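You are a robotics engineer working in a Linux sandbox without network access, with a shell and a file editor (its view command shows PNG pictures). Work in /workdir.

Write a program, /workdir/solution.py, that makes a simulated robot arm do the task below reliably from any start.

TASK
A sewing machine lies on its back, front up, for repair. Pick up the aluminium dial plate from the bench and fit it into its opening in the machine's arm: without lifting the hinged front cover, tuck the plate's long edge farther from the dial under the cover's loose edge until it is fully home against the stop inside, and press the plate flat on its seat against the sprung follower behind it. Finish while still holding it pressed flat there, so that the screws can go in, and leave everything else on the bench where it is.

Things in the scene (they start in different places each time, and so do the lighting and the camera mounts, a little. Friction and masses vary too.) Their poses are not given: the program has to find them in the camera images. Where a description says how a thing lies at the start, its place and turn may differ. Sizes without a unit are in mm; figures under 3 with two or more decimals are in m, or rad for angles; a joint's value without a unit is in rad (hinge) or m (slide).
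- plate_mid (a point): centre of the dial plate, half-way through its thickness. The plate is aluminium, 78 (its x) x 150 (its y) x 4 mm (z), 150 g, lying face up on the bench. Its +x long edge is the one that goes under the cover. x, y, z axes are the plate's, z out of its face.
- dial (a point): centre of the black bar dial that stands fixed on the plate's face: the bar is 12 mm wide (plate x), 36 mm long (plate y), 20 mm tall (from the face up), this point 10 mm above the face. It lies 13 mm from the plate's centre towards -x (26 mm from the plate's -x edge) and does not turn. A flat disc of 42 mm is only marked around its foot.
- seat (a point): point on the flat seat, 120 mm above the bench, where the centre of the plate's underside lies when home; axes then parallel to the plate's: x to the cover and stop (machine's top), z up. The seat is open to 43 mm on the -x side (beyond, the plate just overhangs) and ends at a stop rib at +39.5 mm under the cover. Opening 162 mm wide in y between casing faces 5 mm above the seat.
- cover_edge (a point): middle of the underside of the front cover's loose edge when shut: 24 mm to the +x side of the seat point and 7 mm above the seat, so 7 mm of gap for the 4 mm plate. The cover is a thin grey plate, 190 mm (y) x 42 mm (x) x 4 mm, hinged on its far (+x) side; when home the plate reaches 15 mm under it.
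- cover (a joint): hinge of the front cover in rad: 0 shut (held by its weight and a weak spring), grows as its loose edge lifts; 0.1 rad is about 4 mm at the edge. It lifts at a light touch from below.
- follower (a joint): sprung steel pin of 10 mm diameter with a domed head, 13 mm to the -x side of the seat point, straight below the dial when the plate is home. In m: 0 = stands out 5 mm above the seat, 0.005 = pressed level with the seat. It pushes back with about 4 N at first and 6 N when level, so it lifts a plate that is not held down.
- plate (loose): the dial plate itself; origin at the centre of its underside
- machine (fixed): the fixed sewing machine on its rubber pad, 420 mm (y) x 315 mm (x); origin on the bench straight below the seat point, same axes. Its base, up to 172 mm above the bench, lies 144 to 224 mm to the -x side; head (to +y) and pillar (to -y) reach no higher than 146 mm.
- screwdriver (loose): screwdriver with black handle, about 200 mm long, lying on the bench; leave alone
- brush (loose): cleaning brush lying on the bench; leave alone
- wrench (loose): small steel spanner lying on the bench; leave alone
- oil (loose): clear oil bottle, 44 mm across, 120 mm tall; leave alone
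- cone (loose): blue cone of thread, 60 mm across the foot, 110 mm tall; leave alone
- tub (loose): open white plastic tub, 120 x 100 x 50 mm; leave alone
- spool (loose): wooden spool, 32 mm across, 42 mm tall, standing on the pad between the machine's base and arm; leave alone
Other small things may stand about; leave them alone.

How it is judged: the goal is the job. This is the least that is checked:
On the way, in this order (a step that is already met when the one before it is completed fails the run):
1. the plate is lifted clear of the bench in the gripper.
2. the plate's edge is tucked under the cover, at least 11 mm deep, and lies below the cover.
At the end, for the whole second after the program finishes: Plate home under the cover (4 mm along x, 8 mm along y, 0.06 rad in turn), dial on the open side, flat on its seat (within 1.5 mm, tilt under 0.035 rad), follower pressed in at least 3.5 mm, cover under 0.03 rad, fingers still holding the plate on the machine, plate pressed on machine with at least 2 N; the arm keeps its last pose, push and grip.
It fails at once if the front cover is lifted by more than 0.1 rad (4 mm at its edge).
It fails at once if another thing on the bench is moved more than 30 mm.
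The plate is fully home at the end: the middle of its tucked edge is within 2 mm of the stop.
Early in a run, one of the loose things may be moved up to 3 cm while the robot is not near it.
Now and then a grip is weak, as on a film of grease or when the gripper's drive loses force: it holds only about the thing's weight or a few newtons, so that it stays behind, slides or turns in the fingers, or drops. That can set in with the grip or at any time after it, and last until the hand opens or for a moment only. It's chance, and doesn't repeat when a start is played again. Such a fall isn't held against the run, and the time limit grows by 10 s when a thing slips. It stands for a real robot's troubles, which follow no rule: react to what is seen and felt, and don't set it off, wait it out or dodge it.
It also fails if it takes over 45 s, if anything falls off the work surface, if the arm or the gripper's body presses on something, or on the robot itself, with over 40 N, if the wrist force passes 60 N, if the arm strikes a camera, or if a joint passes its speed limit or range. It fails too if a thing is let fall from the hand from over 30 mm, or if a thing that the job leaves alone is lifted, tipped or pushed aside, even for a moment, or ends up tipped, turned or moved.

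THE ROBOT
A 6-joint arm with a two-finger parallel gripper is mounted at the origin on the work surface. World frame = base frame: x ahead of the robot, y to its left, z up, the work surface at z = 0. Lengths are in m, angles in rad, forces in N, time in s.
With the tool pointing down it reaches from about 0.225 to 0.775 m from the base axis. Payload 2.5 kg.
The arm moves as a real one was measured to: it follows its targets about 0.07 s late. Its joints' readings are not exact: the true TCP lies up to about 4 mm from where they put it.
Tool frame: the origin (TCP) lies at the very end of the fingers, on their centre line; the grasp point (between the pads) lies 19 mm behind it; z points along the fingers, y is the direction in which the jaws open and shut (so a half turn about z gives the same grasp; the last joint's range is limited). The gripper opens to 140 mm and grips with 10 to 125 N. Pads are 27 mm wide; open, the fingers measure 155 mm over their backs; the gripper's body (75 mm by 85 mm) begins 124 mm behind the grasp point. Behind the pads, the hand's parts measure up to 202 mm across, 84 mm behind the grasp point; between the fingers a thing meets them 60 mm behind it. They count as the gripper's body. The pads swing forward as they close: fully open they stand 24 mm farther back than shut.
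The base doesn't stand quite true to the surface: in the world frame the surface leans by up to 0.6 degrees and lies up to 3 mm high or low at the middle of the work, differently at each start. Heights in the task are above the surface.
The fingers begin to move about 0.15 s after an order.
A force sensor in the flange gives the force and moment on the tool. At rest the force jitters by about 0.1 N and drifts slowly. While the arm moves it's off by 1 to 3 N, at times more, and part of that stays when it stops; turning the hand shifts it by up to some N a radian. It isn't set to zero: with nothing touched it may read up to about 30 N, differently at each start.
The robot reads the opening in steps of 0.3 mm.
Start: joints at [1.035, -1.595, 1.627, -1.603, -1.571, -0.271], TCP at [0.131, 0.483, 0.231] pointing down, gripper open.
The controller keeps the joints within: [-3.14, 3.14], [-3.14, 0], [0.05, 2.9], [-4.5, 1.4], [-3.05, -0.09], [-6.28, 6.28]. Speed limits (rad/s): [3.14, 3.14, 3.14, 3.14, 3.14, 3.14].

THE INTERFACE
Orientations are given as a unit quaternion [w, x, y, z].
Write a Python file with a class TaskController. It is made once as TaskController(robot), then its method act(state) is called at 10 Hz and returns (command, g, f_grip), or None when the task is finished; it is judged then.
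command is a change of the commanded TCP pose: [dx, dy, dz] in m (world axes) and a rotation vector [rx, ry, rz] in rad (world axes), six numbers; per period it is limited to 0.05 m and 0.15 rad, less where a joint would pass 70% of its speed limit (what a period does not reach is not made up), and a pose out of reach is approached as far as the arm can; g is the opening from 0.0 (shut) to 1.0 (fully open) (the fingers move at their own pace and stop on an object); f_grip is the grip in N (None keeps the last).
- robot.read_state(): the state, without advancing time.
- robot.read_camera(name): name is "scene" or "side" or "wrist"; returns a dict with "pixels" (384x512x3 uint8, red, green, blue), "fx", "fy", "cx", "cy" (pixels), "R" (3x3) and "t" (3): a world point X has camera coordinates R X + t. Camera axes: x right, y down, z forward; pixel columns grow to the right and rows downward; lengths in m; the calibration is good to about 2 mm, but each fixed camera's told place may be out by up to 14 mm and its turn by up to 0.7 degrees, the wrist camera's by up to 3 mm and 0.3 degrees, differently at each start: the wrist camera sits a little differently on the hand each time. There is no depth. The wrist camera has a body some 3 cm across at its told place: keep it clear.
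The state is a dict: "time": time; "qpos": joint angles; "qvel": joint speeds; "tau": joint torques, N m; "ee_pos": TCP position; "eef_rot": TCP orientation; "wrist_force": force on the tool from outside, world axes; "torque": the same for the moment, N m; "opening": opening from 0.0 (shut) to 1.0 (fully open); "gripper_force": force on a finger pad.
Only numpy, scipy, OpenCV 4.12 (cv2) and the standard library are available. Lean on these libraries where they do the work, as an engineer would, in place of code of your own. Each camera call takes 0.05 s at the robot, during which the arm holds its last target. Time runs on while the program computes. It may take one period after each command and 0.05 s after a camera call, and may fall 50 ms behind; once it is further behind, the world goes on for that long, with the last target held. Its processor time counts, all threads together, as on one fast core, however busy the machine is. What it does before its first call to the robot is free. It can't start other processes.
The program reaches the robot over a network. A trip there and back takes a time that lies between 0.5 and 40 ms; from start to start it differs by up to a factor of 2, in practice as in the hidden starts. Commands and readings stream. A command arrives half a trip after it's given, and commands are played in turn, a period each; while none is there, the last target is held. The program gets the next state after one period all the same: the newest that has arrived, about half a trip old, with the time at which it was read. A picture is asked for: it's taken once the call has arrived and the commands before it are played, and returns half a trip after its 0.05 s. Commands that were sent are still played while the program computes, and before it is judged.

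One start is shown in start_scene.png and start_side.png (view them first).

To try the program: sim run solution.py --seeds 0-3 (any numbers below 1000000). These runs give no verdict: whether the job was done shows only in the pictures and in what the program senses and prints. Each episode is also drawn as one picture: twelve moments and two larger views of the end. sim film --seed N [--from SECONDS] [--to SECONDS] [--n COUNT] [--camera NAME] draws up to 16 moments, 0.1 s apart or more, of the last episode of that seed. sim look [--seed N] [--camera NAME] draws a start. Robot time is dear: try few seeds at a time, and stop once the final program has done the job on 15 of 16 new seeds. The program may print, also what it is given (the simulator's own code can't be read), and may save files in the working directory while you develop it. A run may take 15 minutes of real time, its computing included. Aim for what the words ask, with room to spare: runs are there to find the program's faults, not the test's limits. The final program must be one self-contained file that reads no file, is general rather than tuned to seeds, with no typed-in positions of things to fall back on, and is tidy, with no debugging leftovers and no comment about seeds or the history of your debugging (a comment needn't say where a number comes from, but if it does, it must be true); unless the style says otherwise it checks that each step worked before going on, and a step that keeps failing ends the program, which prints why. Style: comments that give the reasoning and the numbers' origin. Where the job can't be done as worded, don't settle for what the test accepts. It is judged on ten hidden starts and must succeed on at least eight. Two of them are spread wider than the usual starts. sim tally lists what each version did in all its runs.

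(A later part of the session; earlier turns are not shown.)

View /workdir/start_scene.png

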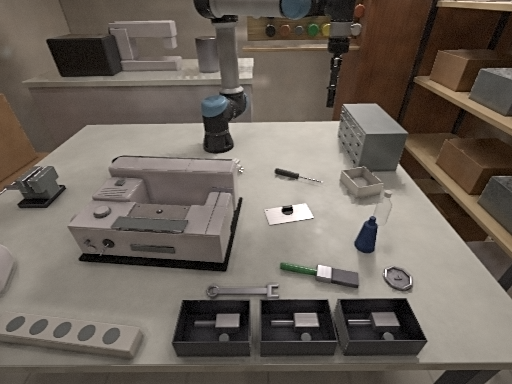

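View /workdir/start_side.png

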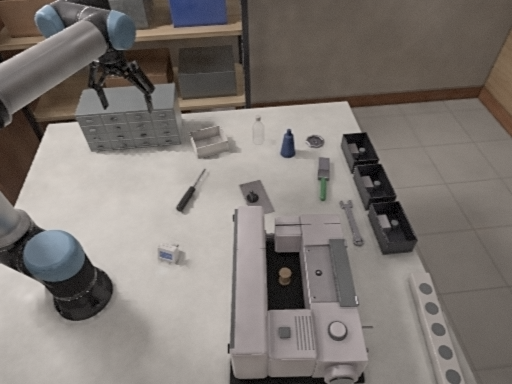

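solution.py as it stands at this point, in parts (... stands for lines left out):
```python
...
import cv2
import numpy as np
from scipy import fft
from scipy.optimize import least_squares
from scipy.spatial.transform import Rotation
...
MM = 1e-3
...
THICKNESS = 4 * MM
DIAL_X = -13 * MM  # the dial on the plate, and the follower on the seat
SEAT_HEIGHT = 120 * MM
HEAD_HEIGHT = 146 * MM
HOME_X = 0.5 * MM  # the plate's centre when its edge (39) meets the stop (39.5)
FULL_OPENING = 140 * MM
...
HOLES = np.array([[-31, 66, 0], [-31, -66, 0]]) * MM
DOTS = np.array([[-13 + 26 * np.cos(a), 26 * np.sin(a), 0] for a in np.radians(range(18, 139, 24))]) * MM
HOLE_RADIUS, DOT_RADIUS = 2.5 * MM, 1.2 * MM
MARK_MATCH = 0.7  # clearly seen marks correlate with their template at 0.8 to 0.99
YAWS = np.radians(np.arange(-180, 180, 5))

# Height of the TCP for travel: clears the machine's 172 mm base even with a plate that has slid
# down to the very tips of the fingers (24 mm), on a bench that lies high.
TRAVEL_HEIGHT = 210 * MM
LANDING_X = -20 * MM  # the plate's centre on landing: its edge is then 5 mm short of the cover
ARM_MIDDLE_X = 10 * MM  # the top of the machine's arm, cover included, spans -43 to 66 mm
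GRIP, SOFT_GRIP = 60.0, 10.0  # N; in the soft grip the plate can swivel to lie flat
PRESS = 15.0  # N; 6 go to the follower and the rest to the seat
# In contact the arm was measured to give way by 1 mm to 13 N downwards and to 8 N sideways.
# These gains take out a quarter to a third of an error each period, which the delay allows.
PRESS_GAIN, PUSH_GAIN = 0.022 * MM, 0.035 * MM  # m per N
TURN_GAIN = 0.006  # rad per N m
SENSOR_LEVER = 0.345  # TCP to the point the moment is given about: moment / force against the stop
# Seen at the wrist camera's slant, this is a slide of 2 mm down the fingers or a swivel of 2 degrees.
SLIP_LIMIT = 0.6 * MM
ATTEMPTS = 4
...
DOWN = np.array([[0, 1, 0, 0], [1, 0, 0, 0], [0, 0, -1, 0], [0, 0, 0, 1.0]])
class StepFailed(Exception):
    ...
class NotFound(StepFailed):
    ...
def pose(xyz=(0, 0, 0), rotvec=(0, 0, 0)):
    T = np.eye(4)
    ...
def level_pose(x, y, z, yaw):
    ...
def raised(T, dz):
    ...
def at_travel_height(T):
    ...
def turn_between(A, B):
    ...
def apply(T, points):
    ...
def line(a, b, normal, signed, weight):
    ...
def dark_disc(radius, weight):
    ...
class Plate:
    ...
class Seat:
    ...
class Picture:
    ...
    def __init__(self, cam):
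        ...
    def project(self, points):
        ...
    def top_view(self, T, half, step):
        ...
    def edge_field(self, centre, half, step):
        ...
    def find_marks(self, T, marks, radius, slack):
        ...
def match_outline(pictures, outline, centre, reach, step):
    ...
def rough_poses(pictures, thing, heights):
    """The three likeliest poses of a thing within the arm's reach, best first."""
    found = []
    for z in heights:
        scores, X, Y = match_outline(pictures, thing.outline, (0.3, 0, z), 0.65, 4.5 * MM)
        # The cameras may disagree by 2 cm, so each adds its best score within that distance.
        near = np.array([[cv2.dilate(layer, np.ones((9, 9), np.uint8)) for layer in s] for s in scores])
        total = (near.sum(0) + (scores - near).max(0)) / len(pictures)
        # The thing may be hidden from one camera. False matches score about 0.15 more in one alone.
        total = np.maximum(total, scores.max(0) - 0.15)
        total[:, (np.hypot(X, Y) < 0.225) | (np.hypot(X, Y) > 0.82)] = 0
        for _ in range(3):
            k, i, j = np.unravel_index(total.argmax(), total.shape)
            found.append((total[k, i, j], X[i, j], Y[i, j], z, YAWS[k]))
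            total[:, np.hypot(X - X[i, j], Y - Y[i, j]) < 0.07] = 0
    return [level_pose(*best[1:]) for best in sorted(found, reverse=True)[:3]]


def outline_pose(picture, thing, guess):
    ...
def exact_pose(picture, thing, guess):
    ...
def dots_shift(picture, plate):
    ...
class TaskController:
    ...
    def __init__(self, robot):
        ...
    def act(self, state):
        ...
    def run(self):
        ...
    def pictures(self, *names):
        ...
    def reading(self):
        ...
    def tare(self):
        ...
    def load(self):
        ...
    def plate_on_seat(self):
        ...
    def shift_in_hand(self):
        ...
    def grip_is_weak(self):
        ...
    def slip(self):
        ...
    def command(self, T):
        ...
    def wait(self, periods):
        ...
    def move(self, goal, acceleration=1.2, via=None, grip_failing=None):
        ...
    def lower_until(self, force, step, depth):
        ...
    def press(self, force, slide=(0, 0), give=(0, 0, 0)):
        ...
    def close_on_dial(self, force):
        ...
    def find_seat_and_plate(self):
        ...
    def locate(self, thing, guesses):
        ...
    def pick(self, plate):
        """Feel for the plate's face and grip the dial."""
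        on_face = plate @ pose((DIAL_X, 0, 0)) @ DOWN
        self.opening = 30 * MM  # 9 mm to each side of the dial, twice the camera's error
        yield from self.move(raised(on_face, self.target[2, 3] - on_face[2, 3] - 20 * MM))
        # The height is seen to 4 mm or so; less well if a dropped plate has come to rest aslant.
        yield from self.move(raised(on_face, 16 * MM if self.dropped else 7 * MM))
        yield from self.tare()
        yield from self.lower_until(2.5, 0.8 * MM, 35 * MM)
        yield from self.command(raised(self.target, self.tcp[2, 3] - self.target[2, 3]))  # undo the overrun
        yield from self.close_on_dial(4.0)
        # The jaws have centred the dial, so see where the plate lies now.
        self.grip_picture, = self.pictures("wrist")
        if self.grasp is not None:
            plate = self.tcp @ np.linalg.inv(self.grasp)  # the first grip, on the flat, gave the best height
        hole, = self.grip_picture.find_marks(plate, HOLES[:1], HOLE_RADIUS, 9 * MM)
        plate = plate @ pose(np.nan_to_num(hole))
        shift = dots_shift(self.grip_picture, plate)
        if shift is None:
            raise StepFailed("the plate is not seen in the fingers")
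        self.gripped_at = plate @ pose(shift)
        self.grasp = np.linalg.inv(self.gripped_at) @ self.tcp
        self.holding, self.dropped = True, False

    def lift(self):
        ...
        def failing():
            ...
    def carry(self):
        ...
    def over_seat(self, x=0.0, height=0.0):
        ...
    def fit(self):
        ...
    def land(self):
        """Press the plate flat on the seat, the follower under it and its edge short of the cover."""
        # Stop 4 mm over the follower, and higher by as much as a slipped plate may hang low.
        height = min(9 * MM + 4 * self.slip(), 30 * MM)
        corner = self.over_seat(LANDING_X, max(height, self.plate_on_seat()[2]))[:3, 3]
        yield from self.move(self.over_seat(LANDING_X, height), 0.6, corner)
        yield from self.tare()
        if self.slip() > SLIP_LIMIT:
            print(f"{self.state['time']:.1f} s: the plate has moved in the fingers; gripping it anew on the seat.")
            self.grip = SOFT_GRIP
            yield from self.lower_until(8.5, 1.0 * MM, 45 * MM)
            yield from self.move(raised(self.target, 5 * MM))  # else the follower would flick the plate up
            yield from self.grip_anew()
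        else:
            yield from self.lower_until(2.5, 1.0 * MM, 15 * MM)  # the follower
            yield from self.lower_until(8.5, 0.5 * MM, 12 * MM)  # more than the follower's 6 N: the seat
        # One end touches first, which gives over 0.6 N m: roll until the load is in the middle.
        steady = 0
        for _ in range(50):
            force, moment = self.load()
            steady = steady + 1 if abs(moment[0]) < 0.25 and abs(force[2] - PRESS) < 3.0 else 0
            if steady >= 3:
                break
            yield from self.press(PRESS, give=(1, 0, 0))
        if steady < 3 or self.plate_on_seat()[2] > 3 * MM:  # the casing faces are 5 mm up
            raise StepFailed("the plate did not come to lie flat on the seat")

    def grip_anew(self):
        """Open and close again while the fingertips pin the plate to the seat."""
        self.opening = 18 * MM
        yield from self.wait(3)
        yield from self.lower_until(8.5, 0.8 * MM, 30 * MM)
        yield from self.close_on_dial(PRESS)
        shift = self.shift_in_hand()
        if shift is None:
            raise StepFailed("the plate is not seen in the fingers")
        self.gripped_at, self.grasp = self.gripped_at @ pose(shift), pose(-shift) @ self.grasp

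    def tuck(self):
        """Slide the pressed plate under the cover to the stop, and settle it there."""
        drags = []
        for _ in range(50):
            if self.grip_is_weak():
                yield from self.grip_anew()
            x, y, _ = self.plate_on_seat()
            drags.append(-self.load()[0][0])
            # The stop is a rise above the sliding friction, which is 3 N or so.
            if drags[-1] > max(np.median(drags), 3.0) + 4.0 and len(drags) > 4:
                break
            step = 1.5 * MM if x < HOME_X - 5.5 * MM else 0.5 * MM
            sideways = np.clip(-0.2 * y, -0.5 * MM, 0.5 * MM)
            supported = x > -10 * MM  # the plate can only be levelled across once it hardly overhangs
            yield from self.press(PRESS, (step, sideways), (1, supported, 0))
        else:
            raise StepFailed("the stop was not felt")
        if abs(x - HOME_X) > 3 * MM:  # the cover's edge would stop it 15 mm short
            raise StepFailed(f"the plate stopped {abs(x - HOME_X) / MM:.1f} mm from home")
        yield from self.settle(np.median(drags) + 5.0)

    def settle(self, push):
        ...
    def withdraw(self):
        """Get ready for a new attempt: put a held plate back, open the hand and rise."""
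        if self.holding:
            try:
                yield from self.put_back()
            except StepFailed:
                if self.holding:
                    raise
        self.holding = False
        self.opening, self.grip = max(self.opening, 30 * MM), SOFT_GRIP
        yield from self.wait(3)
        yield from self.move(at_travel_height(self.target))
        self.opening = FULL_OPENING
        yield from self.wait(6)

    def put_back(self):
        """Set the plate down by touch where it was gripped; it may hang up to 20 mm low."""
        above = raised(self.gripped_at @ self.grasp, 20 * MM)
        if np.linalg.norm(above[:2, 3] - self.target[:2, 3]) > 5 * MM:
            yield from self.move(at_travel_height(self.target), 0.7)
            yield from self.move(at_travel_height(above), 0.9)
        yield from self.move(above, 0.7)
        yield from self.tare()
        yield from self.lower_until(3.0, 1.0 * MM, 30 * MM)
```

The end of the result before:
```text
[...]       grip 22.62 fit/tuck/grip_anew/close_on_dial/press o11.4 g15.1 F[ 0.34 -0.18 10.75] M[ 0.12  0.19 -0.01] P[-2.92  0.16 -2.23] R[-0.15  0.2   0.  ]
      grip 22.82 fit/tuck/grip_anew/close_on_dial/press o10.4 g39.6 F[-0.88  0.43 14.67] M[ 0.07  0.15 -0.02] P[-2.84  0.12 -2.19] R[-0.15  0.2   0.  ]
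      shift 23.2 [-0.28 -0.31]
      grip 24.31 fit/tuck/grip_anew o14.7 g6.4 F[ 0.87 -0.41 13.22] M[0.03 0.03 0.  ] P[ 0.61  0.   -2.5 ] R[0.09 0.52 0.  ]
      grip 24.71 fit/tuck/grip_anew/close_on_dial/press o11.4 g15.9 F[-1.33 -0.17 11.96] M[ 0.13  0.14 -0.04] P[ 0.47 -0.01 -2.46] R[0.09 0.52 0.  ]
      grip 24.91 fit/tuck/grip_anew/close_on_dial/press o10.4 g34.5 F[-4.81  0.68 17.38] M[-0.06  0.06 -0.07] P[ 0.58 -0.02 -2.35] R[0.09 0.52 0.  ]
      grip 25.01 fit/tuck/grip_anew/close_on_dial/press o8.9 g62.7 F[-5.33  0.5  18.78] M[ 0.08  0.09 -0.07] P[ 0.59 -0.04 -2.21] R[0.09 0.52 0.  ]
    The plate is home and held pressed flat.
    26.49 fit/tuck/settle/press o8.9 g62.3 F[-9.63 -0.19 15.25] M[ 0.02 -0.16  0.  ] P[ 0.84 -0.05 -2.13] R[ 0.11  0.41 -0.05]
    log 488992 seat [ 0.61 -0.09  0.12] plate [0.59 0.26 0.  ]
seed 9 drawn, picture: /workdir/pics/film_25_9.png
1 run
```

```bash
cd /workdir; python3 - <<'E'
s=open('solution.py').read()
def rep(a,b):
    global s
    assert s.count(a)==1,a
    s=s.replace(a,b)
rep('''        yield from self.close_on_dial(4.0)
''','''        yield from self.close_on_dial(TOUCH)
        if self.grip_is_weak():
            self.opening, self.grip = LOOSE_OPENING, SOFT_GRIP
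            yield from self.wait(3)
            yield from self.close_on_dial(TOUCH)
''')
rep('        self.opening = 18 * MM\n','        self.opening = LOOSE_OPENING\n')
rep("        self.opening = 30 * MM  # 9 mm to each side of the dial, twice the camera's error\n","        self.opening = APPROACH_OPENING\n")
rep('max(self.opening, 30 * MM)','max(self.opening, APPROACH_OPENING)')
rep('''PRESS = 15.0 ''','''APPROACH_OPENING = 30 * MM  # 9 mm to each side of the dial, twice the wrist camera's error
LOOSE_OPENING = 18 * MM  # frees the dial but keeps it between the fingers
TOUCH = 4.0  # N; well over the force sensor's noise, and light enough for the fingertips to slide
PRESS = 15.0 ''')
rep("self.plate_on_seat()[2] > 3 * MM:  # the casing faces are 5 mm up","self.plate_on_seat()[2] > 4 * MM:  # caught on the cover it would be 11 mm up")
rep("abs(x - HOME_X) > 3 * MM:  # the cover's edge would stop it 15 mm short","abs(x - HOME_X) > 4 * MM:  # was it the stop? The cover's edge would hold it 15 mm short")
rep('''        yield from self.move(above, 0.7)
        yield from self.tare()
''','''        if self.target[2, 3] > above[2, 3]:
            yield from self.move(above, 0.7)
        yield from self.tare()
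''')
open('solution.py','w').write(s)
E
sed -n '/^class TaskController/,$p' solution.py; awk 'length>120' solution.py; cat solution.py dbg_tail.py > dbg.py; sim run dbg.py --seeds 20-25 | grep -v -e close_on_dial/press -e drawn
```

```text
class TaskController:
    """The steps are generators that yield one command a period."""

    def __init__(self, robot):
        self.robot = robot
        self.steps = self.run()
        self.state = self.tcp = self.target = self.start = None
        self.opening, self.grip = FULL_OPENING, SOFT_GRIP
        self.zero = np.zeros(6)  # the force sensor's reading with nothing touched
        self.holding = self.dropped = False
        self.seat = None
        # Set when the plate is gripped: its pose, the TCP in its frame, and the wrist picture.
        self.gripped_at = self.grasp = self.grip_picture = None

    def act(self, state):
        self.state = state
        self.tcp = pose(state["ee_pos"], Rotation.from_quat(np.roll(state["eef_rot"], -1)).as_rotvec())
        if self.target is None:
            self.target = self.start = self.tcp
        return next(self.steps, None)

    def run(self):
        for attempt in range(ATTEMPTS):
            try:
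                if attempt:
                    yield from self.withdraw()
                plate = yield from self.find_seat_and_plate()
                yield from self.pick(plate)
                yield from self.lift()
                yield from self.carry()
                yield from self.fit()
                print("The plate is home and held pressed flat.")
                return
            except StepFailed as why:
                print(f"{self.state['time']:.1f} s: {why}.")
                if isinstance(why, NotFound):
                    break
        print("Giving up, for the reasons above.")

    # Senses.

    def pictures(self, *names):
        return [Picture(self.robot.read_camera(name)) for name in names]

    def reading(self):
        return np.r_[self.state["wrist_force"], self.state["torque"]]

    def tare(self):
        """Let the arm come to rest, then zero the force sensor, whose offset shifts with each move."""
        yield from self.wait(2)
        readings = []
        for _ in range(3):
            yield from self.wait(1)
            readings.append(self.reading())
        self.zero = np.mean(readings, axis=0)

    def load(self):
        """Force on the tool and its moment about the held plate's centre, in the seat's axes."""
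        force, moment = np.split(self.reading() - self.zero, 2)
        moment = moment - np.cross(self.tcp[:3, :3] @ (0, -DIAL_X, SENSOR_LEVER), force)
        return force @ self.seat[:3, :3], moment @ self.seat[:3, :3]

    def plate_on_seat(self):
        """The centre of the held plate's underside in the seat's frame."""
        return apply(np.linalg.inv(self.seat) @ self.tcp @ np.linalg.inv(self.grasp), (0, 0, -THICKNESS))

    def shift_in_hand(self):
        """How far the plate seems to have moved since it was gripped; None if it is out of sight."""
        picture, = self.pictures("wrist")
        picture.projection = self.grip_picture.projection  # camera and plate have moved together
        return dots_shift(picture, self.gripped_at)

    def grip_is_weak(self):
        return self.state["gripper_force"] < 0.5 * self.grip

    def slip(self):
        """The shift along the plate, which is where a slide or a swivel shows; the jaws fix it across."""
        shift = self.shift_in_hand()
        return np.inf if shift is None else abs(shift[1])

    # Motions.

    def command(self, T):
        change = np.r_[T[:3, 3] - self.target[:3, 3], turn_between(self.target, T)]
        self.target = T
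        yield change, self.opening / FULL_OPENING, self.grip
        if self.holding and self.state["opening"] * FULL_OPENING < 3 * MM:  # on the dial it reads 9 mm
            self.holding, self.dropped = False, True
            raise StepFailed("the plate has left the fingers")

    def wait(self, periods):
        for _ in range(periods):
            yield from self.command(self.target)

    def move(self, goal, acceleration=1.2, via=None, grip_failing=None):
        """Move smoothly through free space, straight or bending towards via; back off on a bump."""
        start, turn = self.target, turn_between(self.target, goal)
        # Turning the downward hand left turns the last joint back: go the other way near its limit.
        if abs(self.state["qpos"][5] - turn[2]) > 5.0 and abs(turn[2]) > 0.5:
            turn = turn * (1 - 2 * np.pi / np.linalg.norm(turn))
        a, c = start[:3, 3], goal[:3, 3]
        b = (a + c) / 2 if via is None else via
        length = 2 * max(np.linalg.norm(b - a), np.linalg.norm(c - b))
        # A cosine profile, within 0.45 m/s and 1.4 rad/s so that no command is cut short.
        seconds = np.pi / 2 * max(length / 0.45, np.linalg.norm(turn) / 1.4, np.sqrt(2 * length / acceleration))
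        free, path = self.reading()[:3], [start]
        for s in (1 - np.cos(np.linspace(0, np.pi, int(10 * seconds) + 2)[1:])) / 2:
            T = pose(rotvec=s * turn) @ start
            T[:3, 3] = (1 - s) ** 2 * a + 2 * s * (1 - s) * b + s ** 2 * c
            path.append(T)
            yield from self.command(T)
            if grip_failing and grip_failing():
                raise StepFailed("the grip was felt to give way")
            # A bump differs from both, since the move may have started in a contact.
            if min(np.linalg.norm(self.reading()[:3] - rest) for rest in (free, self.zero[:3])) > 15:
                for back in path[-2:-5:-1]:
                    yield from self.command(back)
                raise StepFailed("the hand bumped into something")

    def lower_until(self, force, step, depth):
        """Go down by step each period until pushed back with force."""
        for _ in range(int(depth / step)):
            if self.load()[0][2] > force:
                return
            yield from self.command(raised(self.target, -step))
        raise StepFailed("nothing was felt below the hand")

    def press(self, force, slide=(0, 0), give=(0, 0, 0)):
        """One period of pressing down while sliding, and turning with the moments, in the seat's axes."""
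        felt, moment = self.load()
        axes = self.seat[:3, :3]
        turn = np.clip(TURN_GAIN * moment * give, -0.006, 0.006)
        if give[1]:
            # Across the narrow plate the moment is small and sensor drift could mislead, so this
            # turn is limited to a little more than the bench's lean (0.6 degrees).
            pitch = turn_between(self.over_seat(), self.target) @ axes[:, 1]
            turn[1] = np.clip(pitch + turn[1], -0.013, 0.013) - pitch
        T = pose(rotvec=axes @ turn) @ self.target
        # Roll about the place where the plate bears, so that rolling doesn't take the load off.
        bearing = np.clip(moment[0] / max(felt[2], 5.0), -75 * MM, 75 * MM)
        T[:3, 3] = self.target[:3, 3] + axes @ (*slide, PRESS_GAIN * (felt[2] - force) - turn[0] * bearing)
        yield from self.command(T)

    def close_on_dial(self, force):
        """Close slowly with the fingertips kept on the plate's face.

        The tips then carry the press, which doesn't depend on the friction of the grip.
        """
        self.grip = SOFT_GRIP
        while self.opening > 0:
            self.opening = max(0.0, self.opening - 5 * MM)
            yield from self.press(force)
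        for self.grip in (GRIP / 2, GRIP, GRIP, GRIP, GRIP):
            yield from self.press(force)
        if not 5 * MM < self.state["opening"] * FULL_OPENING < 15 * MM:
            raise StepFailed("the fingers did not close on the dial")

    # Steps of the job.

    def find_seat_and_plate(self):
        """Find the seat, unless it is known, and return the plate's pose."""
        heights = [THICKNESS]
        if self.gripped_at is not None:
            # A plate that was put back or has dropped lies below the hand, perhaps on the machine.
            heights += [SEAT_HEIGHT + 11 * MM, HEAD_HEIGHT + THICKNESS]
            plate = yield from self.locate(Plate, rough_poses(self.pictures("wrist"), Plate, heights)[:1])
            if plate is not None:
                return plate
        yield from self.move(self.start)  # from there the arm hides nothing from the fixed cameras
        overview = self.pictures("scene", "side")
        if self.seat is None:
            # The edges of its outline lie 0 to 11 mm above the seat.
            self.seat = yield from self.locate(Seat, rough_poses(overview, Seat, [SEAT_HEIGHT + 5 * MM]))
        if self.seat is None:
            raise NotFound("the seat was not found")
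        plate = yield from self.locate(Plate, rough_poses(overview, Plate, heights))
        if plate is None:
            raise NotFound("the plate was not found lying face up")
        return plate

    def locate(self, thing, guesses):
        """Take the wrist camera over each guess in turn until it finds the thing; else None."""
        for guess in guesses:
            # 40 mm back puts both screw holes in the picture, clear of the open fingers.
            # A second look is taken from a little elsewhere, in case of glare.
            for back in (40 * MM, 15 * MM):
                yield from self.move(at_travel_height(guess @ pose((DIAL_X, -back, 80 * MM)) @ DOWN))
                yield from self.wait(2)
                picture, = self.pictures("wrist")
                guess, score = outline_pose(picture, thing, guess)
                found = exact_pose(picture, thing, guess)
                if found is not None and np.linalg.norm(turn_between(self.target, found @ DOWN)) < 0.3:
                    return found
                if found is None and score < 0.55:  # the real things score 0.65 and more
                    break
        return None

    def pick(self, plate):
        """Feel for the plate's face and grip the dial."""
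        on_face = plate @ pose((DIAL_X, 0, 0)) @ DOWN
        self.opening = APPROACH_OPENING
        yield from self.move(raised(on_face, self.target[2, 3] - on_face[2, 3] - 20 * MM))
        # The height is seen to 4 mm or so; less well if a dropped plate has come to rest aslant.
        yield from self.move(raised(on_face, 16 * MM if self.dropped else 7 * MM))
        yield from self.tare()
        yield from self.lower_until(2.5, 0.8 * MM, 35 * MM)
        yield from self.command(raised(self.target, self.tcp[2, 3] - self.target[2, 3]))  # undo the overrun
        yield from self.close_on_dial(TOUCH)
        if self.grip_is_weak():
            self.opening, self.grip = LOOSE_OPENING, SOFT_GRIP
            yield from self.wait(3)
            yield from self.close_on_dial(TOUCH)
        # The jaws have centred the dial, so see where the plate lies now.
        self.grip_picture, = self.pictures("wrist")
        if self.grasp is not None:
            plate = self.tcp @ np.linalg.inv(self.grasp)  # the first grip, on the flat, gave the best height
        hole, = self.grip_picture.find_marks(plate, HOLES[:1], HOLE_RADIUS, 9 * MM)
        plate = plate @ pose(np.nan_to_num(hole))
        shift = dots_shift(self.grip_picture, plate)
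        if shift is None:
            raise StepFailed("the plate is not seen in the fingers")
        self.gripped_at = plate @ pose(shift)
        self.grasp = np.linalg.inv(self.gripped_at) @ self.tcp
        self.holding, self.dropped = True, False

    def lift(self):
        """Lift the plate, first a little so that a failing grip costs no fall."""
        clear = raised(self.target, 20 * MM)
        yield from self.move(clear, 0.7, grip_failing=self.grip_is_weak)
        if self.slip() > SLIP_LIMIT:
            raise StepFailed("the plate slipped as it came up")
        closed = self.state["opening"]

        def failing():
            # The fingers close by some 0.6 mm when the dial slides 3 mm towards their tips.
            return self.grip_is_weak() or (closed - self.state["opening"]) * FULL_OPENING > 0.5 * MM

        yield from self.move(at_travel_height(clear), 0.7, grip_failing=failing)
        if self.slip() > SLIP_LIMIT:
            raise StepFailed("the plate slipped in the lift")

    def carry(self):
        """Bring the plate over the seat.

        It comes in low along the middle of the machine's arm: should it drop, it stays on top
        and doesn't fall into the well beside the arm, where it would be lost.
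        """
        y = np.clip(self.plate_on_seat()[1], -0.3, 0.3)
        via = apply(self.seat, (ARM_MIDDLE_X + DIAL_X, y, TRAVEL_HEIGHT - SEAT_HEIGHT))
        yield from self.move(self.over_seat(ARM_MIDDLE_X, HEAD_HEIGHT - SEAT_HEIGHT + 10 * MM), 0.9, via)

    def over_seat(self, x=0.0, height=0.0):
        """The TCP's pose with the centre of the plate's underside at this x and height over the seat."""
        return self.seat @ pose((x, 0, THICKNESS + height)) @ self.grasp

    def fit(self):
        """Land the plate and slide it home; where that fails, back out and land again."""
        for tries_left in (2, 1, 0):
            try:
                yield from self.land()
                yield from self.tuck()
                return
            except StepFailed as why:
                # The edge must be out from under the cover before the plate may rise.
                for _ in range(int((self.plate_on_seat()[0] - LANDING_X) / (2 * MM)) if self.holding else 0):
                    yield from self.press(PRESS, (-2 * MM, 0))
                if not (self.holding and tries_left):
                    raise
                print(f"{self.state['time']:.1f} s: {why}; landing again.")

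    def land(self):
        """Press the plate flat on the seat, the follower under it and its edge short of the cover."""
        # Stop 4 mm over the follower, and higher by as much as a slipped plate may hang low.
        height = min(9 * MM + 4 * self.slip(), 30 * MM)
        corner = self.over_seat(LANDING_X, max(height, self.plate_on_seat()[2]))[:3, 3]
        yield from self.move(self.over_seat(LANDING_X, height), 0.6, corner)
        yield from self.tare()
        if self.slip() > SLIP_LIMIT:
            print(f"{self.state['time']:.1f} s: the plate has moved in the fingers; gripping it anew on the seat.")
            self.grip = SOFT_GRIP
            yield from self.lower_until(8.5, 1.0 * MM, 45 * MM)
            yield from self.move(raised(self.target, 5 * MM))  # else the follower would flick the plate up
            yield from self.grip_anew()
        else:
            yield from self.lower_until(2.5, 1.0 * MM, 15 * MM)  # the follower
            yield from self.lower_until(8.5, 0.5 * MM, 12 * MM)  # more than the follower's 6 N: the seat
        # One end touches first, which gives over 0.6 N m: roll until the load is in the middle.
        steady = 0
        for _ in range(50):
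            force, moment = self.load()
            steady = steady + 1 if abs(moment[0]) < 0.25 and abs(force[2] - PRESS) < 3.0 else 0
            if steady >= 3:
                break
            yield from self.press(PRESS, give=(1, 0, 0))
        if steady < 3 or self.plate_on_seat()[2] > 4 * MM:  # caught on the cover it would be 11 mm up
            raise StepFailed("the plate did not come to lie flat on the seat")

    def grip_anew(self):
        """Open and close again while the fingertips pin the plate to the seat."""
        self.opening = LOOSE_OPENING
        yield from self.wait(3)
        yield from self.lower_until(8.5, 0.8 * MM, 30 * MM)
        yield from self.close_on_dial(PRESS)
        shift = self.shift_in_hand()
        if shift is None:
            raise StepFailed("the plate is not seen in the fingers")
        self.gripped_at, self.grasp = self.gripped_at @ pose(shift), pose(-shift) @ self.grasp

    def tuck(self):
        """Slide the pressed plate under the cover to the stop, and settle it there."""
        drags = []
        for _ in range(50):
            if self.grip_is_weak():
                yield from self.grip_anew()
            x, y, _ = self.plate_on_seat()
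            drags.append(-self.load()[0][0])
            # The stop is a rise above the sliding friction, which is 3 N or so.
            if drags[-1] > max(np.median(drags), 3.0) + 4.0 and len(drags) > 4:
                break
            step = 1.5 * MM if x < HOME_X - 5.5 * MM else 0.5 * MM
            sideways = np.clip(-0.2 * y, -0.5 * MM, 0.5 * MM)
            supported = x > -10 * MM  # the plate can only be levelled across once it hardly overhangs
            yield from self.press(PRESS, (step, sideways), (1, supported, 0))
        else:
            raise StepFailed("the stop was not felt")
        if abs(x - HOME_X) > 4 * MM:  # was it the stop? The cover's edge would hold it 15 mm short
            raise StepFailed(f"the plate stopped {abs(x - HOME_X) / MM:.1f} mm from home")
        yield from self.settle(np.median(drags) + 5.0)

    def settle(self, push):
        """Square the plate on stop and seat, until push, press and grip have been right for 0.8 s."""
        steady = 0
        for _ in range(50):
            if self.grip_is_weak():
                yield from self.grip_anew()
                steady = 0
            force, _ = self.load()
            steady = steady + 1 if abs(force[0] + push) < 2.5 and abs(force[2] - PRESS) < 3.0 else 0
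            if steady >= 8:
                return
            yield from self.press(PRESS, (PUSH_GAIN * (force[0] + push), 0), (1, 1, 1))
        raise StepFailed("the plate did not settle against the stop")

    def withdraw(self):
        """Get ready for a new attempt: put a held plate back, open the hand and rise."""
        if self.holding:
            try:
                yield from self.put_back()
            except StepFailed:
                if self.holding:
                    raise
        self.holding = False
        self.opening, self.grip = max(self.opening, APPROACH_OPENING), SOFT_GRIP
        yield from self.wait(3)
        yield from self.move(at_travel_height(self.target))
        self.opening = FULL_OPENING
        yield from self.wait(6)

    def put_back(self):
        """Set the plate down by touch where it was gripped; it may hang up to 20 mm low."""
        above = raised(self.gripped_at @ self.grasp, 20 * MM)
        if np.linalg.norm(above[:2, 3] - self.target[:2, 3]) > 5 * MM:
            yield from self.move(at_travel_height(self.target), 0.7)
            yield from self.move(at_travel_height(above), 0.9)
        if self.target[2, 3] > above[2, 3]:
            yield from self.move(above, 0.7)
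        yield from self.tare()
        yield from self.lower_until(3.0, 1.0 * MM, 30 * MM)
seed 20: ran (22.41 s, 1.17 s of it while the program computed)
  peaks (forces smoothed over 0.04 s; joint_speed as a share of its limit): {'wrist_N': 21.4, 'joint_speed': 0.43}
  printed:
      grip 10.86 lift/move o9.9 g44.7 F[-0.37 -0.19 -2.39] M[ 0.06 -0.11 -0.  ] P[ -31.6   380.16 -123.19] R[ 0.01  0.08 13.  ]
    18.08 fit/land/press o9.6 g51.6 F[-2.52  0.97 14.15] M[ 0.08  0.05 -0.01] P[-19.57  -0.29  -1.25] R[ 0.01 -0.   -0.  ]
    The plate is home and held pressed flat.
    21.08 fit/tuck/settle/press o10.1 g45.8 F[-7.71 -0.07 15.08] M[-0.02  0.08  0.  ] P[ 1.05 -0.09 -1.1 ] R[-0.08 -0.2  -0.07]
    log 461285 seat [ 0.59 -0.22  0.13] plate [0.55 0.16 0.01]
seed 21: ran (22.62 s, 1.18 s of it while the program computed)
  peaks (forces smoothed over 0.04 s; joint_speed as a share of its limit): {'wrist_N': 21.59, 'joint_speed': 0.66}
  printed:
    18.31 fit/land/press o8.9 g62.0 F[-2.72  0.33 14.13] M[ 0.08  0.08 -0.01] P[-19.47   0.03  -1.18] R[ 0.08  0.   -0.  ]
    The plate is home and held pressed flat.
    21.31 fit/tuck/settle/press o8.9 g62.2 F[-7.94 -0.88 15.15] M[ 0.11  0.03 -0.01] P[ 1.06 -0.02 -1.6 ] R[ 0.32  0.72 -0.05]
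    log 468443 seat [ 0.6  -0.01  0.12] plate [0.49 0.41 0.  ]
seed 22: ran (24.46 s, 1.12 s of it while the program computed)
  peaks (forces smoothed over 0.04 s; joint_speed as a share of its limit): {'wrist_N': 20.94, 'joint_speed': 0.62}
  printed:
    20.14 fit/land/press o8.9 g61.8 F[-2.08  1.13 13.1 ] M[ 0.07  0.03 -0.  ] P[-19.51  -0.2   -2.06] R[ 0.  0. -0.]
    The plate is home and held pressed flat.
    23.14 fit/tuck/settle/press o8.9 g62.0 F[-7.85  0.5  15.  ] M[-0.13 -0.06 -0.01] P[ 1.03 -0.08 -2.33] R[ 0.05  0.62 -0.17]
    log 465202 seat [ 0.63 -0.14  0.12] plate [ 0.55  0.4  -0.  ]
seed 23: ran (24.29 s, 1.12 s of it while the program computed)
  peaks (forces smoothed over 0.04 s; joint_speed as a share of its limit): {'wrist_N': 21.16, 'joint_speed': 0.39}
  printed:
    19.96 fit/land/press o8.9 g62.7 F[-2.61  0.69 14.8 ] M[ 0.12  0.1  -0.01] P[-19.48  -0.16  -1.15] R[ 0.24  0.   -0.  ]
    The plate is home and held pressed flat.
    22.96 fit/tuck/settle/press o8.9 g62.4 F[-8.39 -0.44 15.27] M[ 0.02 -0.04 -0.01] P[ 0.8  -0.04 -1.03] R[0.13 0.06 0.1 ]
    log 442112 seat [ 0.6  -0.19  0.13] plate [0.43 0.44 0.01]
seed 24: ran (24.05 s, 0.82 s of it while the program computed)
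  peaks (forces smoothed over 0.04 s; joint_speed as a share of its limit): {'wrist_N': 21.92, 'joint_speed': 0.56}
  printed:
    19.73 fit/land/press o8.9 g62.2 F[-1.89  0.44 13.79] M[ 0.16 -0.08  0.  ] P[-19.37  -0.04  -0.39] R[0.79 0.   0.  ]
    The plate is home and held pressed flat.
    22.73 fit/tuck/settle/press o8.9 g62.4 F[-7.61  0.01 15.33] M[-0.13  0.09 -0.01] P[ 1.26 -0.07 -0.12] R[ 0.75 -0.49 -0.19]
    log 483611 seat [ 0.65 -0.04  0.12] plate [0.56 0.29 0.01]
seed 25: ran (25.03 s, 1.06 s of it while the program computed)
  peaks (forces smoothed over 0.04 s; joint_speed as a share of its limit): {'wrist_N': 20.29, 'joint_speed': 0.46}
  printed:
    20.70 fit/land/press o8.9 g62.1 F[-2.06  1.92 15.55] M[-0.14  0.25 -0.02] P[-19.47  -0.38  -1.21] R[-0.35 -0.   -0.  ]
    The plate is home and held pressed flat.
    23.70 fit/tuck/settle/press o8.9 g62.0 F[-8.51 -0.17 15.37] M[ 0.01 -0.07 -0.01] P[ 1.13 -0.05 -1.56] R[-0.24  0.74 -0.12]
    log 487915 seat [ 0.53 -0.23  0.12] plate [0.48 0.25 0.  ]
6 run
```

```bash
cd /workdir; python3 - <<'E'
s=open('solution.py').read()
def rep(a,b):
    global s
    assert s.count(a)==1,a
    s=s.replace(a,b)
rep('''        # A cosine profile, within 0.45 m/s and 1.4 rad/s so that no command is cut short.
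        seconds = np.pi / 2 * max(length / 0.45, np.linalg.norm(turn) / 1.4, np.sqrt(2 * length / acceleration))
''','''        # A cosine profile, slow enough that no command is cut short: that happens at 0.5 m/s, at
        # 1.5 rad/s, and at 2.2 rad/s of the last joint, which also has to undo the base's swing.
        swing = np.arctan2(c[1], c[0]) - np.arctan2(a[1], a[0])
        seconds = np.pi / 2 * max(length / 0.45, np.linalg.norm(turn) / 1.4, abs(turn[2] - swing) / 1.7,
                                  np.sqrt(2 * length / acceleration))
''')
rep('''shifts with each move."""
        yield from self.wait(2)
''','''shifts with each move."""
        yield from self.arrive()
''')
rep('''                yield from self.wait(2)
                picture,''','''                yield from self.arrive()
                picture,''')
rep('''    def move(self, goal''','''    def arrive(self):
        """Let the arm come to rest. What it did not reach of the commands is lost, so make that up once."""
        goal = self.target
        for make_up in (True, False):
            yield from self.wait(2)
            if (np.linalg.norm(goal[:3, 3] - self.tcp[:3, 3]) < 2 * MM
                    and np.linalg.norm(turn_between(self.tcp, goal)) < 0.01):
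                return
            self.target = self.tcp
            if make_up:
                yield from self.move(goal)

    def move(self, goal''')
rep('''        total[:, (np.hypot(X, Y) < 0.225) | (np.hypot(X, Y) > 0.82)] = 0''','''        total[:, (X < 0.225) | (np.hypot(X, Y) > 0.82)] = 0''')
rep("of a thing within the arm's reach, best first","of a thing in front of the arm and within its reach, best first")
rep('''        for self.grip in (GRIP / 2, GRIP, GRIP, GRIP, GRIP):
''','''        for _ in range(5):
            self.grip = min(GRIP, self.grip + 25.0)
''')
rep('''                print("The plate is home and held pressed flat.")
''','''                force, _ = self.load()
                x, y, _ = (self.plate_on_seat() - (HOME_X, 0, 0)) / MM
                print(f"The plate is home ({x:+.1f}, {y:+.1f} mm from where it was expected), "
                      f"pushed in with {-force[0]:.0f} N and pressed flat with {force[2]:.0f} N.")
''')
open('solution.py','w').write(s)
E
sim run solution.py --seeds 100-107
```

```text
seed 100: ran (23.27 s, 0.95 s of it while the program computed)
  peaks (forces smoothed over 0.04 s; joint_speed as a share of its limit): {'wrist_N': 20.05, 'joint_speed': 0.38}
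  printed:
    The plate is home (+0.3, +0.0 mm from where it was expected), pushed in with 8 N and pressed flat with 16 N.
seed 101: ran (26.09 s, 1.03 s of it while the program computed)
  peaks (forces smoothed over 0.04 s; joint_speed as a share of its limit): {'wrist_N': 22.45, 'joint_speed': 0.55}
  printed:
    The plate is home (+0.6, -0.1 mm from where it was expected), pushed in with 9 N and pressed flat with 15 N.
seed 102: ran (22.22 s, 1.08 s of it while the program computed)
  peaks (forces smoothed over 0.04 s; joint_speed as a share of its limit): {'wrist_N': 20.22, 'joint_speed': 0.51}
  printed:
    The plate is home (+0.5, -0.0 mm from where it was expected), pushed in with 8 N and pressed flat with 15 N.
seed 103: ran (26.81 s, 1.06 s of it while the program computed)
  peaks (forces smoothed over 0.04 s; joint_speed as a share of its limit): {'wrist_N': 21.74, 'joint_speed': 0.52}
  printed:
    The plate is home (+0.1, -0.1 mm from where it was expected), pushed in with 9 N and pressed flat with 15 N.
seed 104: ran (21.89 s, 1.07 s of it while the program computed)
  peaks (forces smoothed over 0.04 s; joint_speed as a share of its limit): {'wrist_N': 20.82, 'joint_speed': 0.33}
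  printed:
    The plate is home (+0.4, -0.0 mm from where it was expected), pushed in with 8 N and pressed flat with 15 N.
seed 105: ran (22.57 s, 1.02 s of it while the program computed)
  peaks (forces smoothed over 0.04 s; joint_speed as a share of its limit): {'wrist_N': 22.12, 'joint_speed': 0.5}
  printed:
    The plate is home (+0.7, -0.1 mm from where it was expected), pushed in with 8 N and pressed flat with 15 N.
seed 106: ran (21.94 s, 0.79 s of it while the program computed)
  peaks (forces smoothed over 0.04 s; joint_speed as a share of its limit): {'wrist_N': 20.25, 'joint_speed': 0.39}
  printed:
    The plate is home (+0.7, -0.1 mm from where it was expected), pushed in with 8 N and pressed flat with 15 N.
seed 107: ran (21.58 s, 1.11 s of it while the program computed)
  peaks (forces smoothed over 0.04 s; joint_speed as a share of its limit): {'wrist_N': 20.74, 'joint_speed': 0.43}
  printed:
    The plate is home (+0.7, -0.1 mm from where it was expected), pushed in with 8 N and pressed flat with 15 N.
seed 100 drawn, picture: /workdir/pics/film_39_100.png
seed 101 drawn, picture: /workdir/pics/film_39_101.png
seed 102 drawn, picture: /workdir/pics/film_39_102.png
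seed 103 drawn, picture: /workdir/pics/film_39_103.png
seed 104 drawn, picture: /workdir/pics/film_39_104.png
seed 105 drawn, picture: /workdir/pics/film_39_105.png
seed 106 drawn, picture: /workdir/pics/film_39_106.png
seed 107 drawn, picture: /workdir/pics/film_39_107.png
8 run
```

```bash
cd /workdir; sim run solution.py --seeds 108-115 | grep -v drawn; python3 -c "
import cv2,glob,numpy as np
im=[]
for s in range(100,116):
    a=cv2.imread(sorted(glob.glob(f'pics/film_*_{s}.png'))[-1])[745:1025,130:490].copy();cv2.putText(a,str(s),(5,20),0,.7,(0,0,255),2);im.append(a)
cv2.imwrite('a.png',np.vstack([np.hstack(im[i:i+4]) for i in range(0,16,4)]))"; sim tally
```

View /workdir/a.png

```text
seed 108: ran (21.61 s, 1.0 s of it while the program computed)
  peaks (forces smoothed over 0.04 s; joint_speed as a share of its limit): {'wrist_N': 20.68, 'joint_speed': 0.38}
  printed:
    The plate is home (+0.2, -0.1 mm from where it was expected), pushed in with 9 N and pressed flat with 15 N.
seed 109: ran (21.36 s, 1.11 s of it while the program computed)
  peaks (forces smoothed over 0.04 s; joint_speed as a share of its limit): {'wrist_N': 24.68, 'joint_speed': 0.55}
  printed:
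    The plate is home (-0.0, +0.0 mm from where it was expected), pushed in with 9 N and pressed flat with 15 N.
seed 110: ran (23.09 s, 1.08 s of it while the program computed)
  peaks (forces smoothed over 0.04 s; joint_speed as a share of its limit): {'wrist_N': 21.89, 'joint_speed': 0.43}
  printed:
    The plate is home (+0.6, -0.0 mm from where it was expected), pushed in with 9 N and pressed flat with 15 N.
seed 111: ran (23.1 s, 1.06 s of it while the program computed)
  peaks (forces smoothed over 0.04 s; joint_speed as a share of its limit): {'wrist_N': 21.64, 'joint_speed': 0.55}
  printed:
    The plate is home (+0.5, -0.1 mm from where it was expected), pushed in with 8 N and pressed flat with 15 N.
seed 112: ran (24.63 s, 0.91 s of it while the program computed)
  peaks (forces smoothed over 0.04 s; joint_speed as a share of its limit): {'wrist_N': 22.44, 'joint_speed': 0.53}
  printed:
    The plate is home (+0.7, -0.0 mm from where it was expected), pushed in with 8 N and pressed flat with 15 N.
seed 113: ran (22.05 s, 0.87 s of it while the program computed)
  peaks (forces smoothed over 0.04 s; joint_speed as a share of its limit): {'wrist_N': 21.77, 'joint_speed': 0.41}
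  printed:
    The plate is home (-0.1, -0.1 mm from where it was expected), pushed in with 9 N and pressed flat with 15 N.
seed 114: ran (22.2 s, 0.98 s of it while the program computed)
  peaks (forces smoothed over 0.04 s; joint_speed as a share of its limit): {'wrist_N': 22.34, 'joint_speed': 0.44}
  printed:
    The plate is home (+0.5, +0.0 mm from where it was expected), pushed in with 9 N and pressed flat with 15 N.
seed 115: ran (22.6 s, 0.79 s of it while the program computed)
  peaks (forces smoothed over 0.04 s; joint_speed as a share of its limit): {'wrist_N': 22.71, 'joint_speed': 0.4}
  printed:
    The plate is home (+0.4, -0.1 mm from where it was expected), pushed in with 8 N and pressed flat with 15 N.
8 run
versions 1-4: 10 runs
version 5, dbg.py: 6 runs, on seeds 8-13; peak wrist force 24 N, highest fall 0 mm, largest shift of a thing to be left alone 0 mm
version 6, dbg.py: 1 runs, on seeds 13; peak wrist force 19 N, highest fall 55 mm, largest shift of a thing to be left alone 0 mm
version 7, dbg.py: 1 runs, on seeds 8; peak wrist force 19 N, highest fall 62 mm, largest shift of a thing to be left alone 0 mm
version 8, dbg.py: 1 runs, on seeds 10; peak wrist force 19 N, highest fall 63 mm, largest shift of a thing to be left alone 43 mm
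version 9, dbg.py: 1 runs, on seeds 13; peak wrist force 21 N, highest fall 74 mm, largest shift of a thing to be left alone 0 mm
version 10, dbg.py: 1 runs, on seeds 10; peak wrist force 13 N, highest fall 19 mm, largest shift of a thing to be left alone 0 mm
version 11, dbg.py: 1 runs, on seeds 12; peak wrist force 24 N, highest fall 0 mm, largest shift of a thing to be left alone 0 mm
version 12, dbg.py: 1 runs, on seeds 10; peak wrist force 22 N, highest fall 12 mm, largest shift of a thing to be left alone 0 mm
version 13, dbg.py: 1 runs, on seeds 12; peak wrist force 24 N, highest fall 0 mm, largest shift of a thing to be left alone 0 mm
version 14, dbg.py: 1 runs, on seeds 9; peak wrist force 22 N, highest fall 0 mm, largest shift of a thing to be left alone 0 mm
version 15, dbg.py: 6 runs, on seeds 20-25; peak wrist force 22 N, highest fall 0 mm, largest shift of a thing to be left alone 0 mm
version 16, solution.py as it stands: 16 runs, on seeds 100-115; peak wrist force 25 N, highest fall 0 mm, largest shift of a thing to be left alone 0 mm
```

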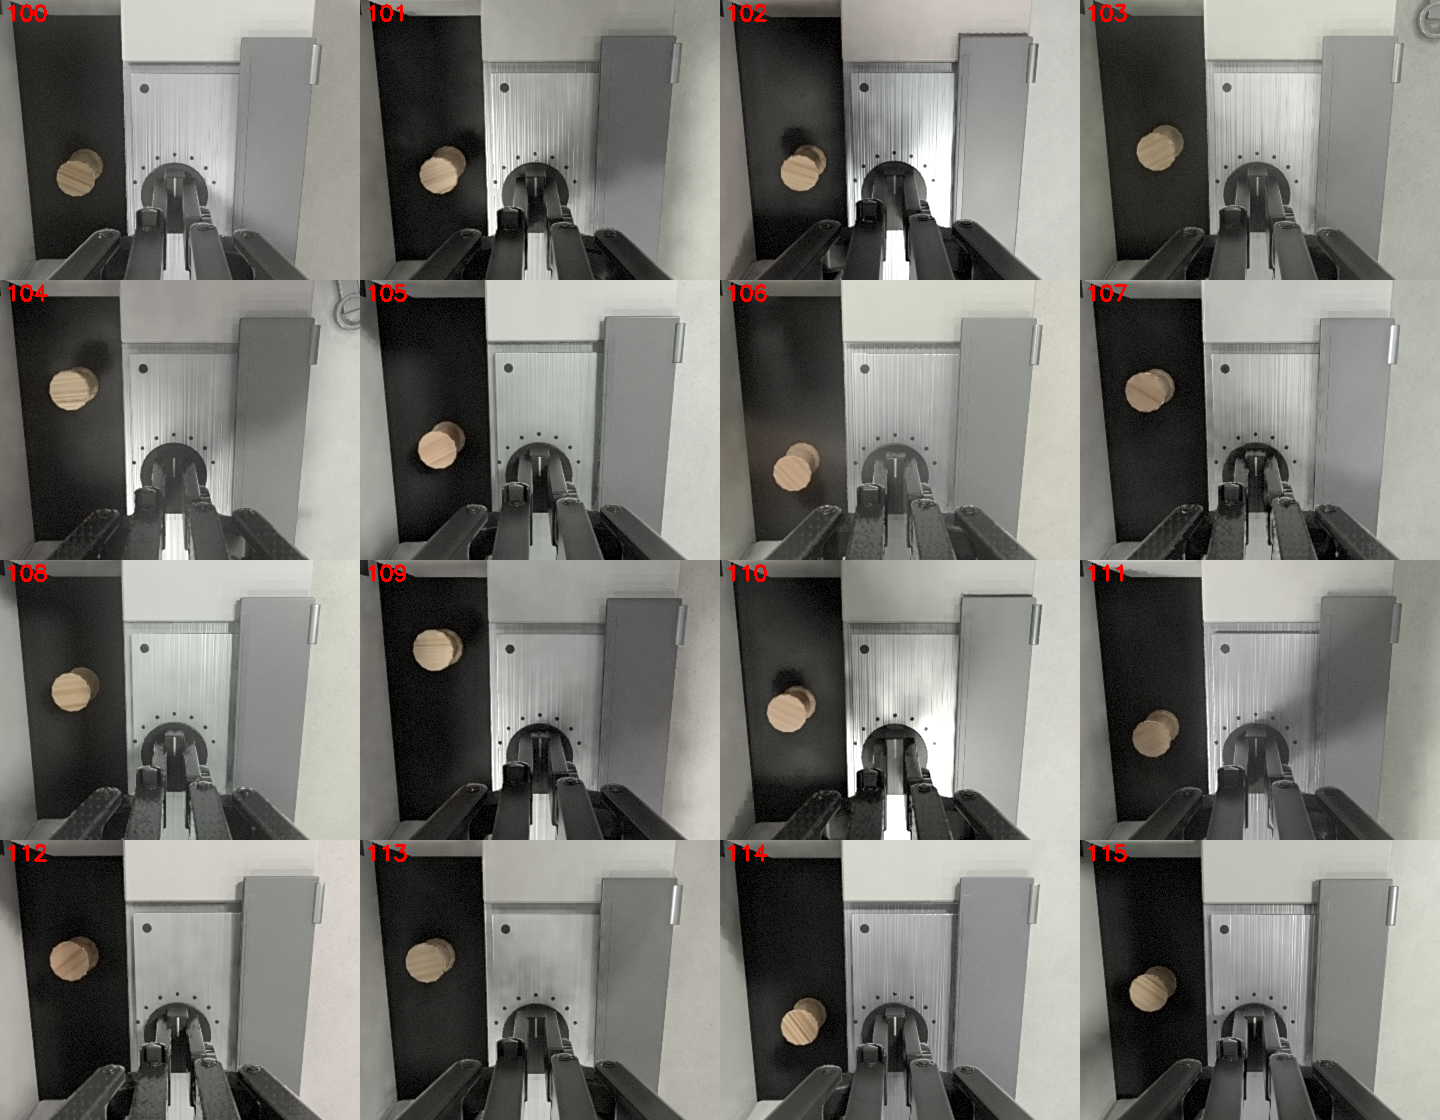

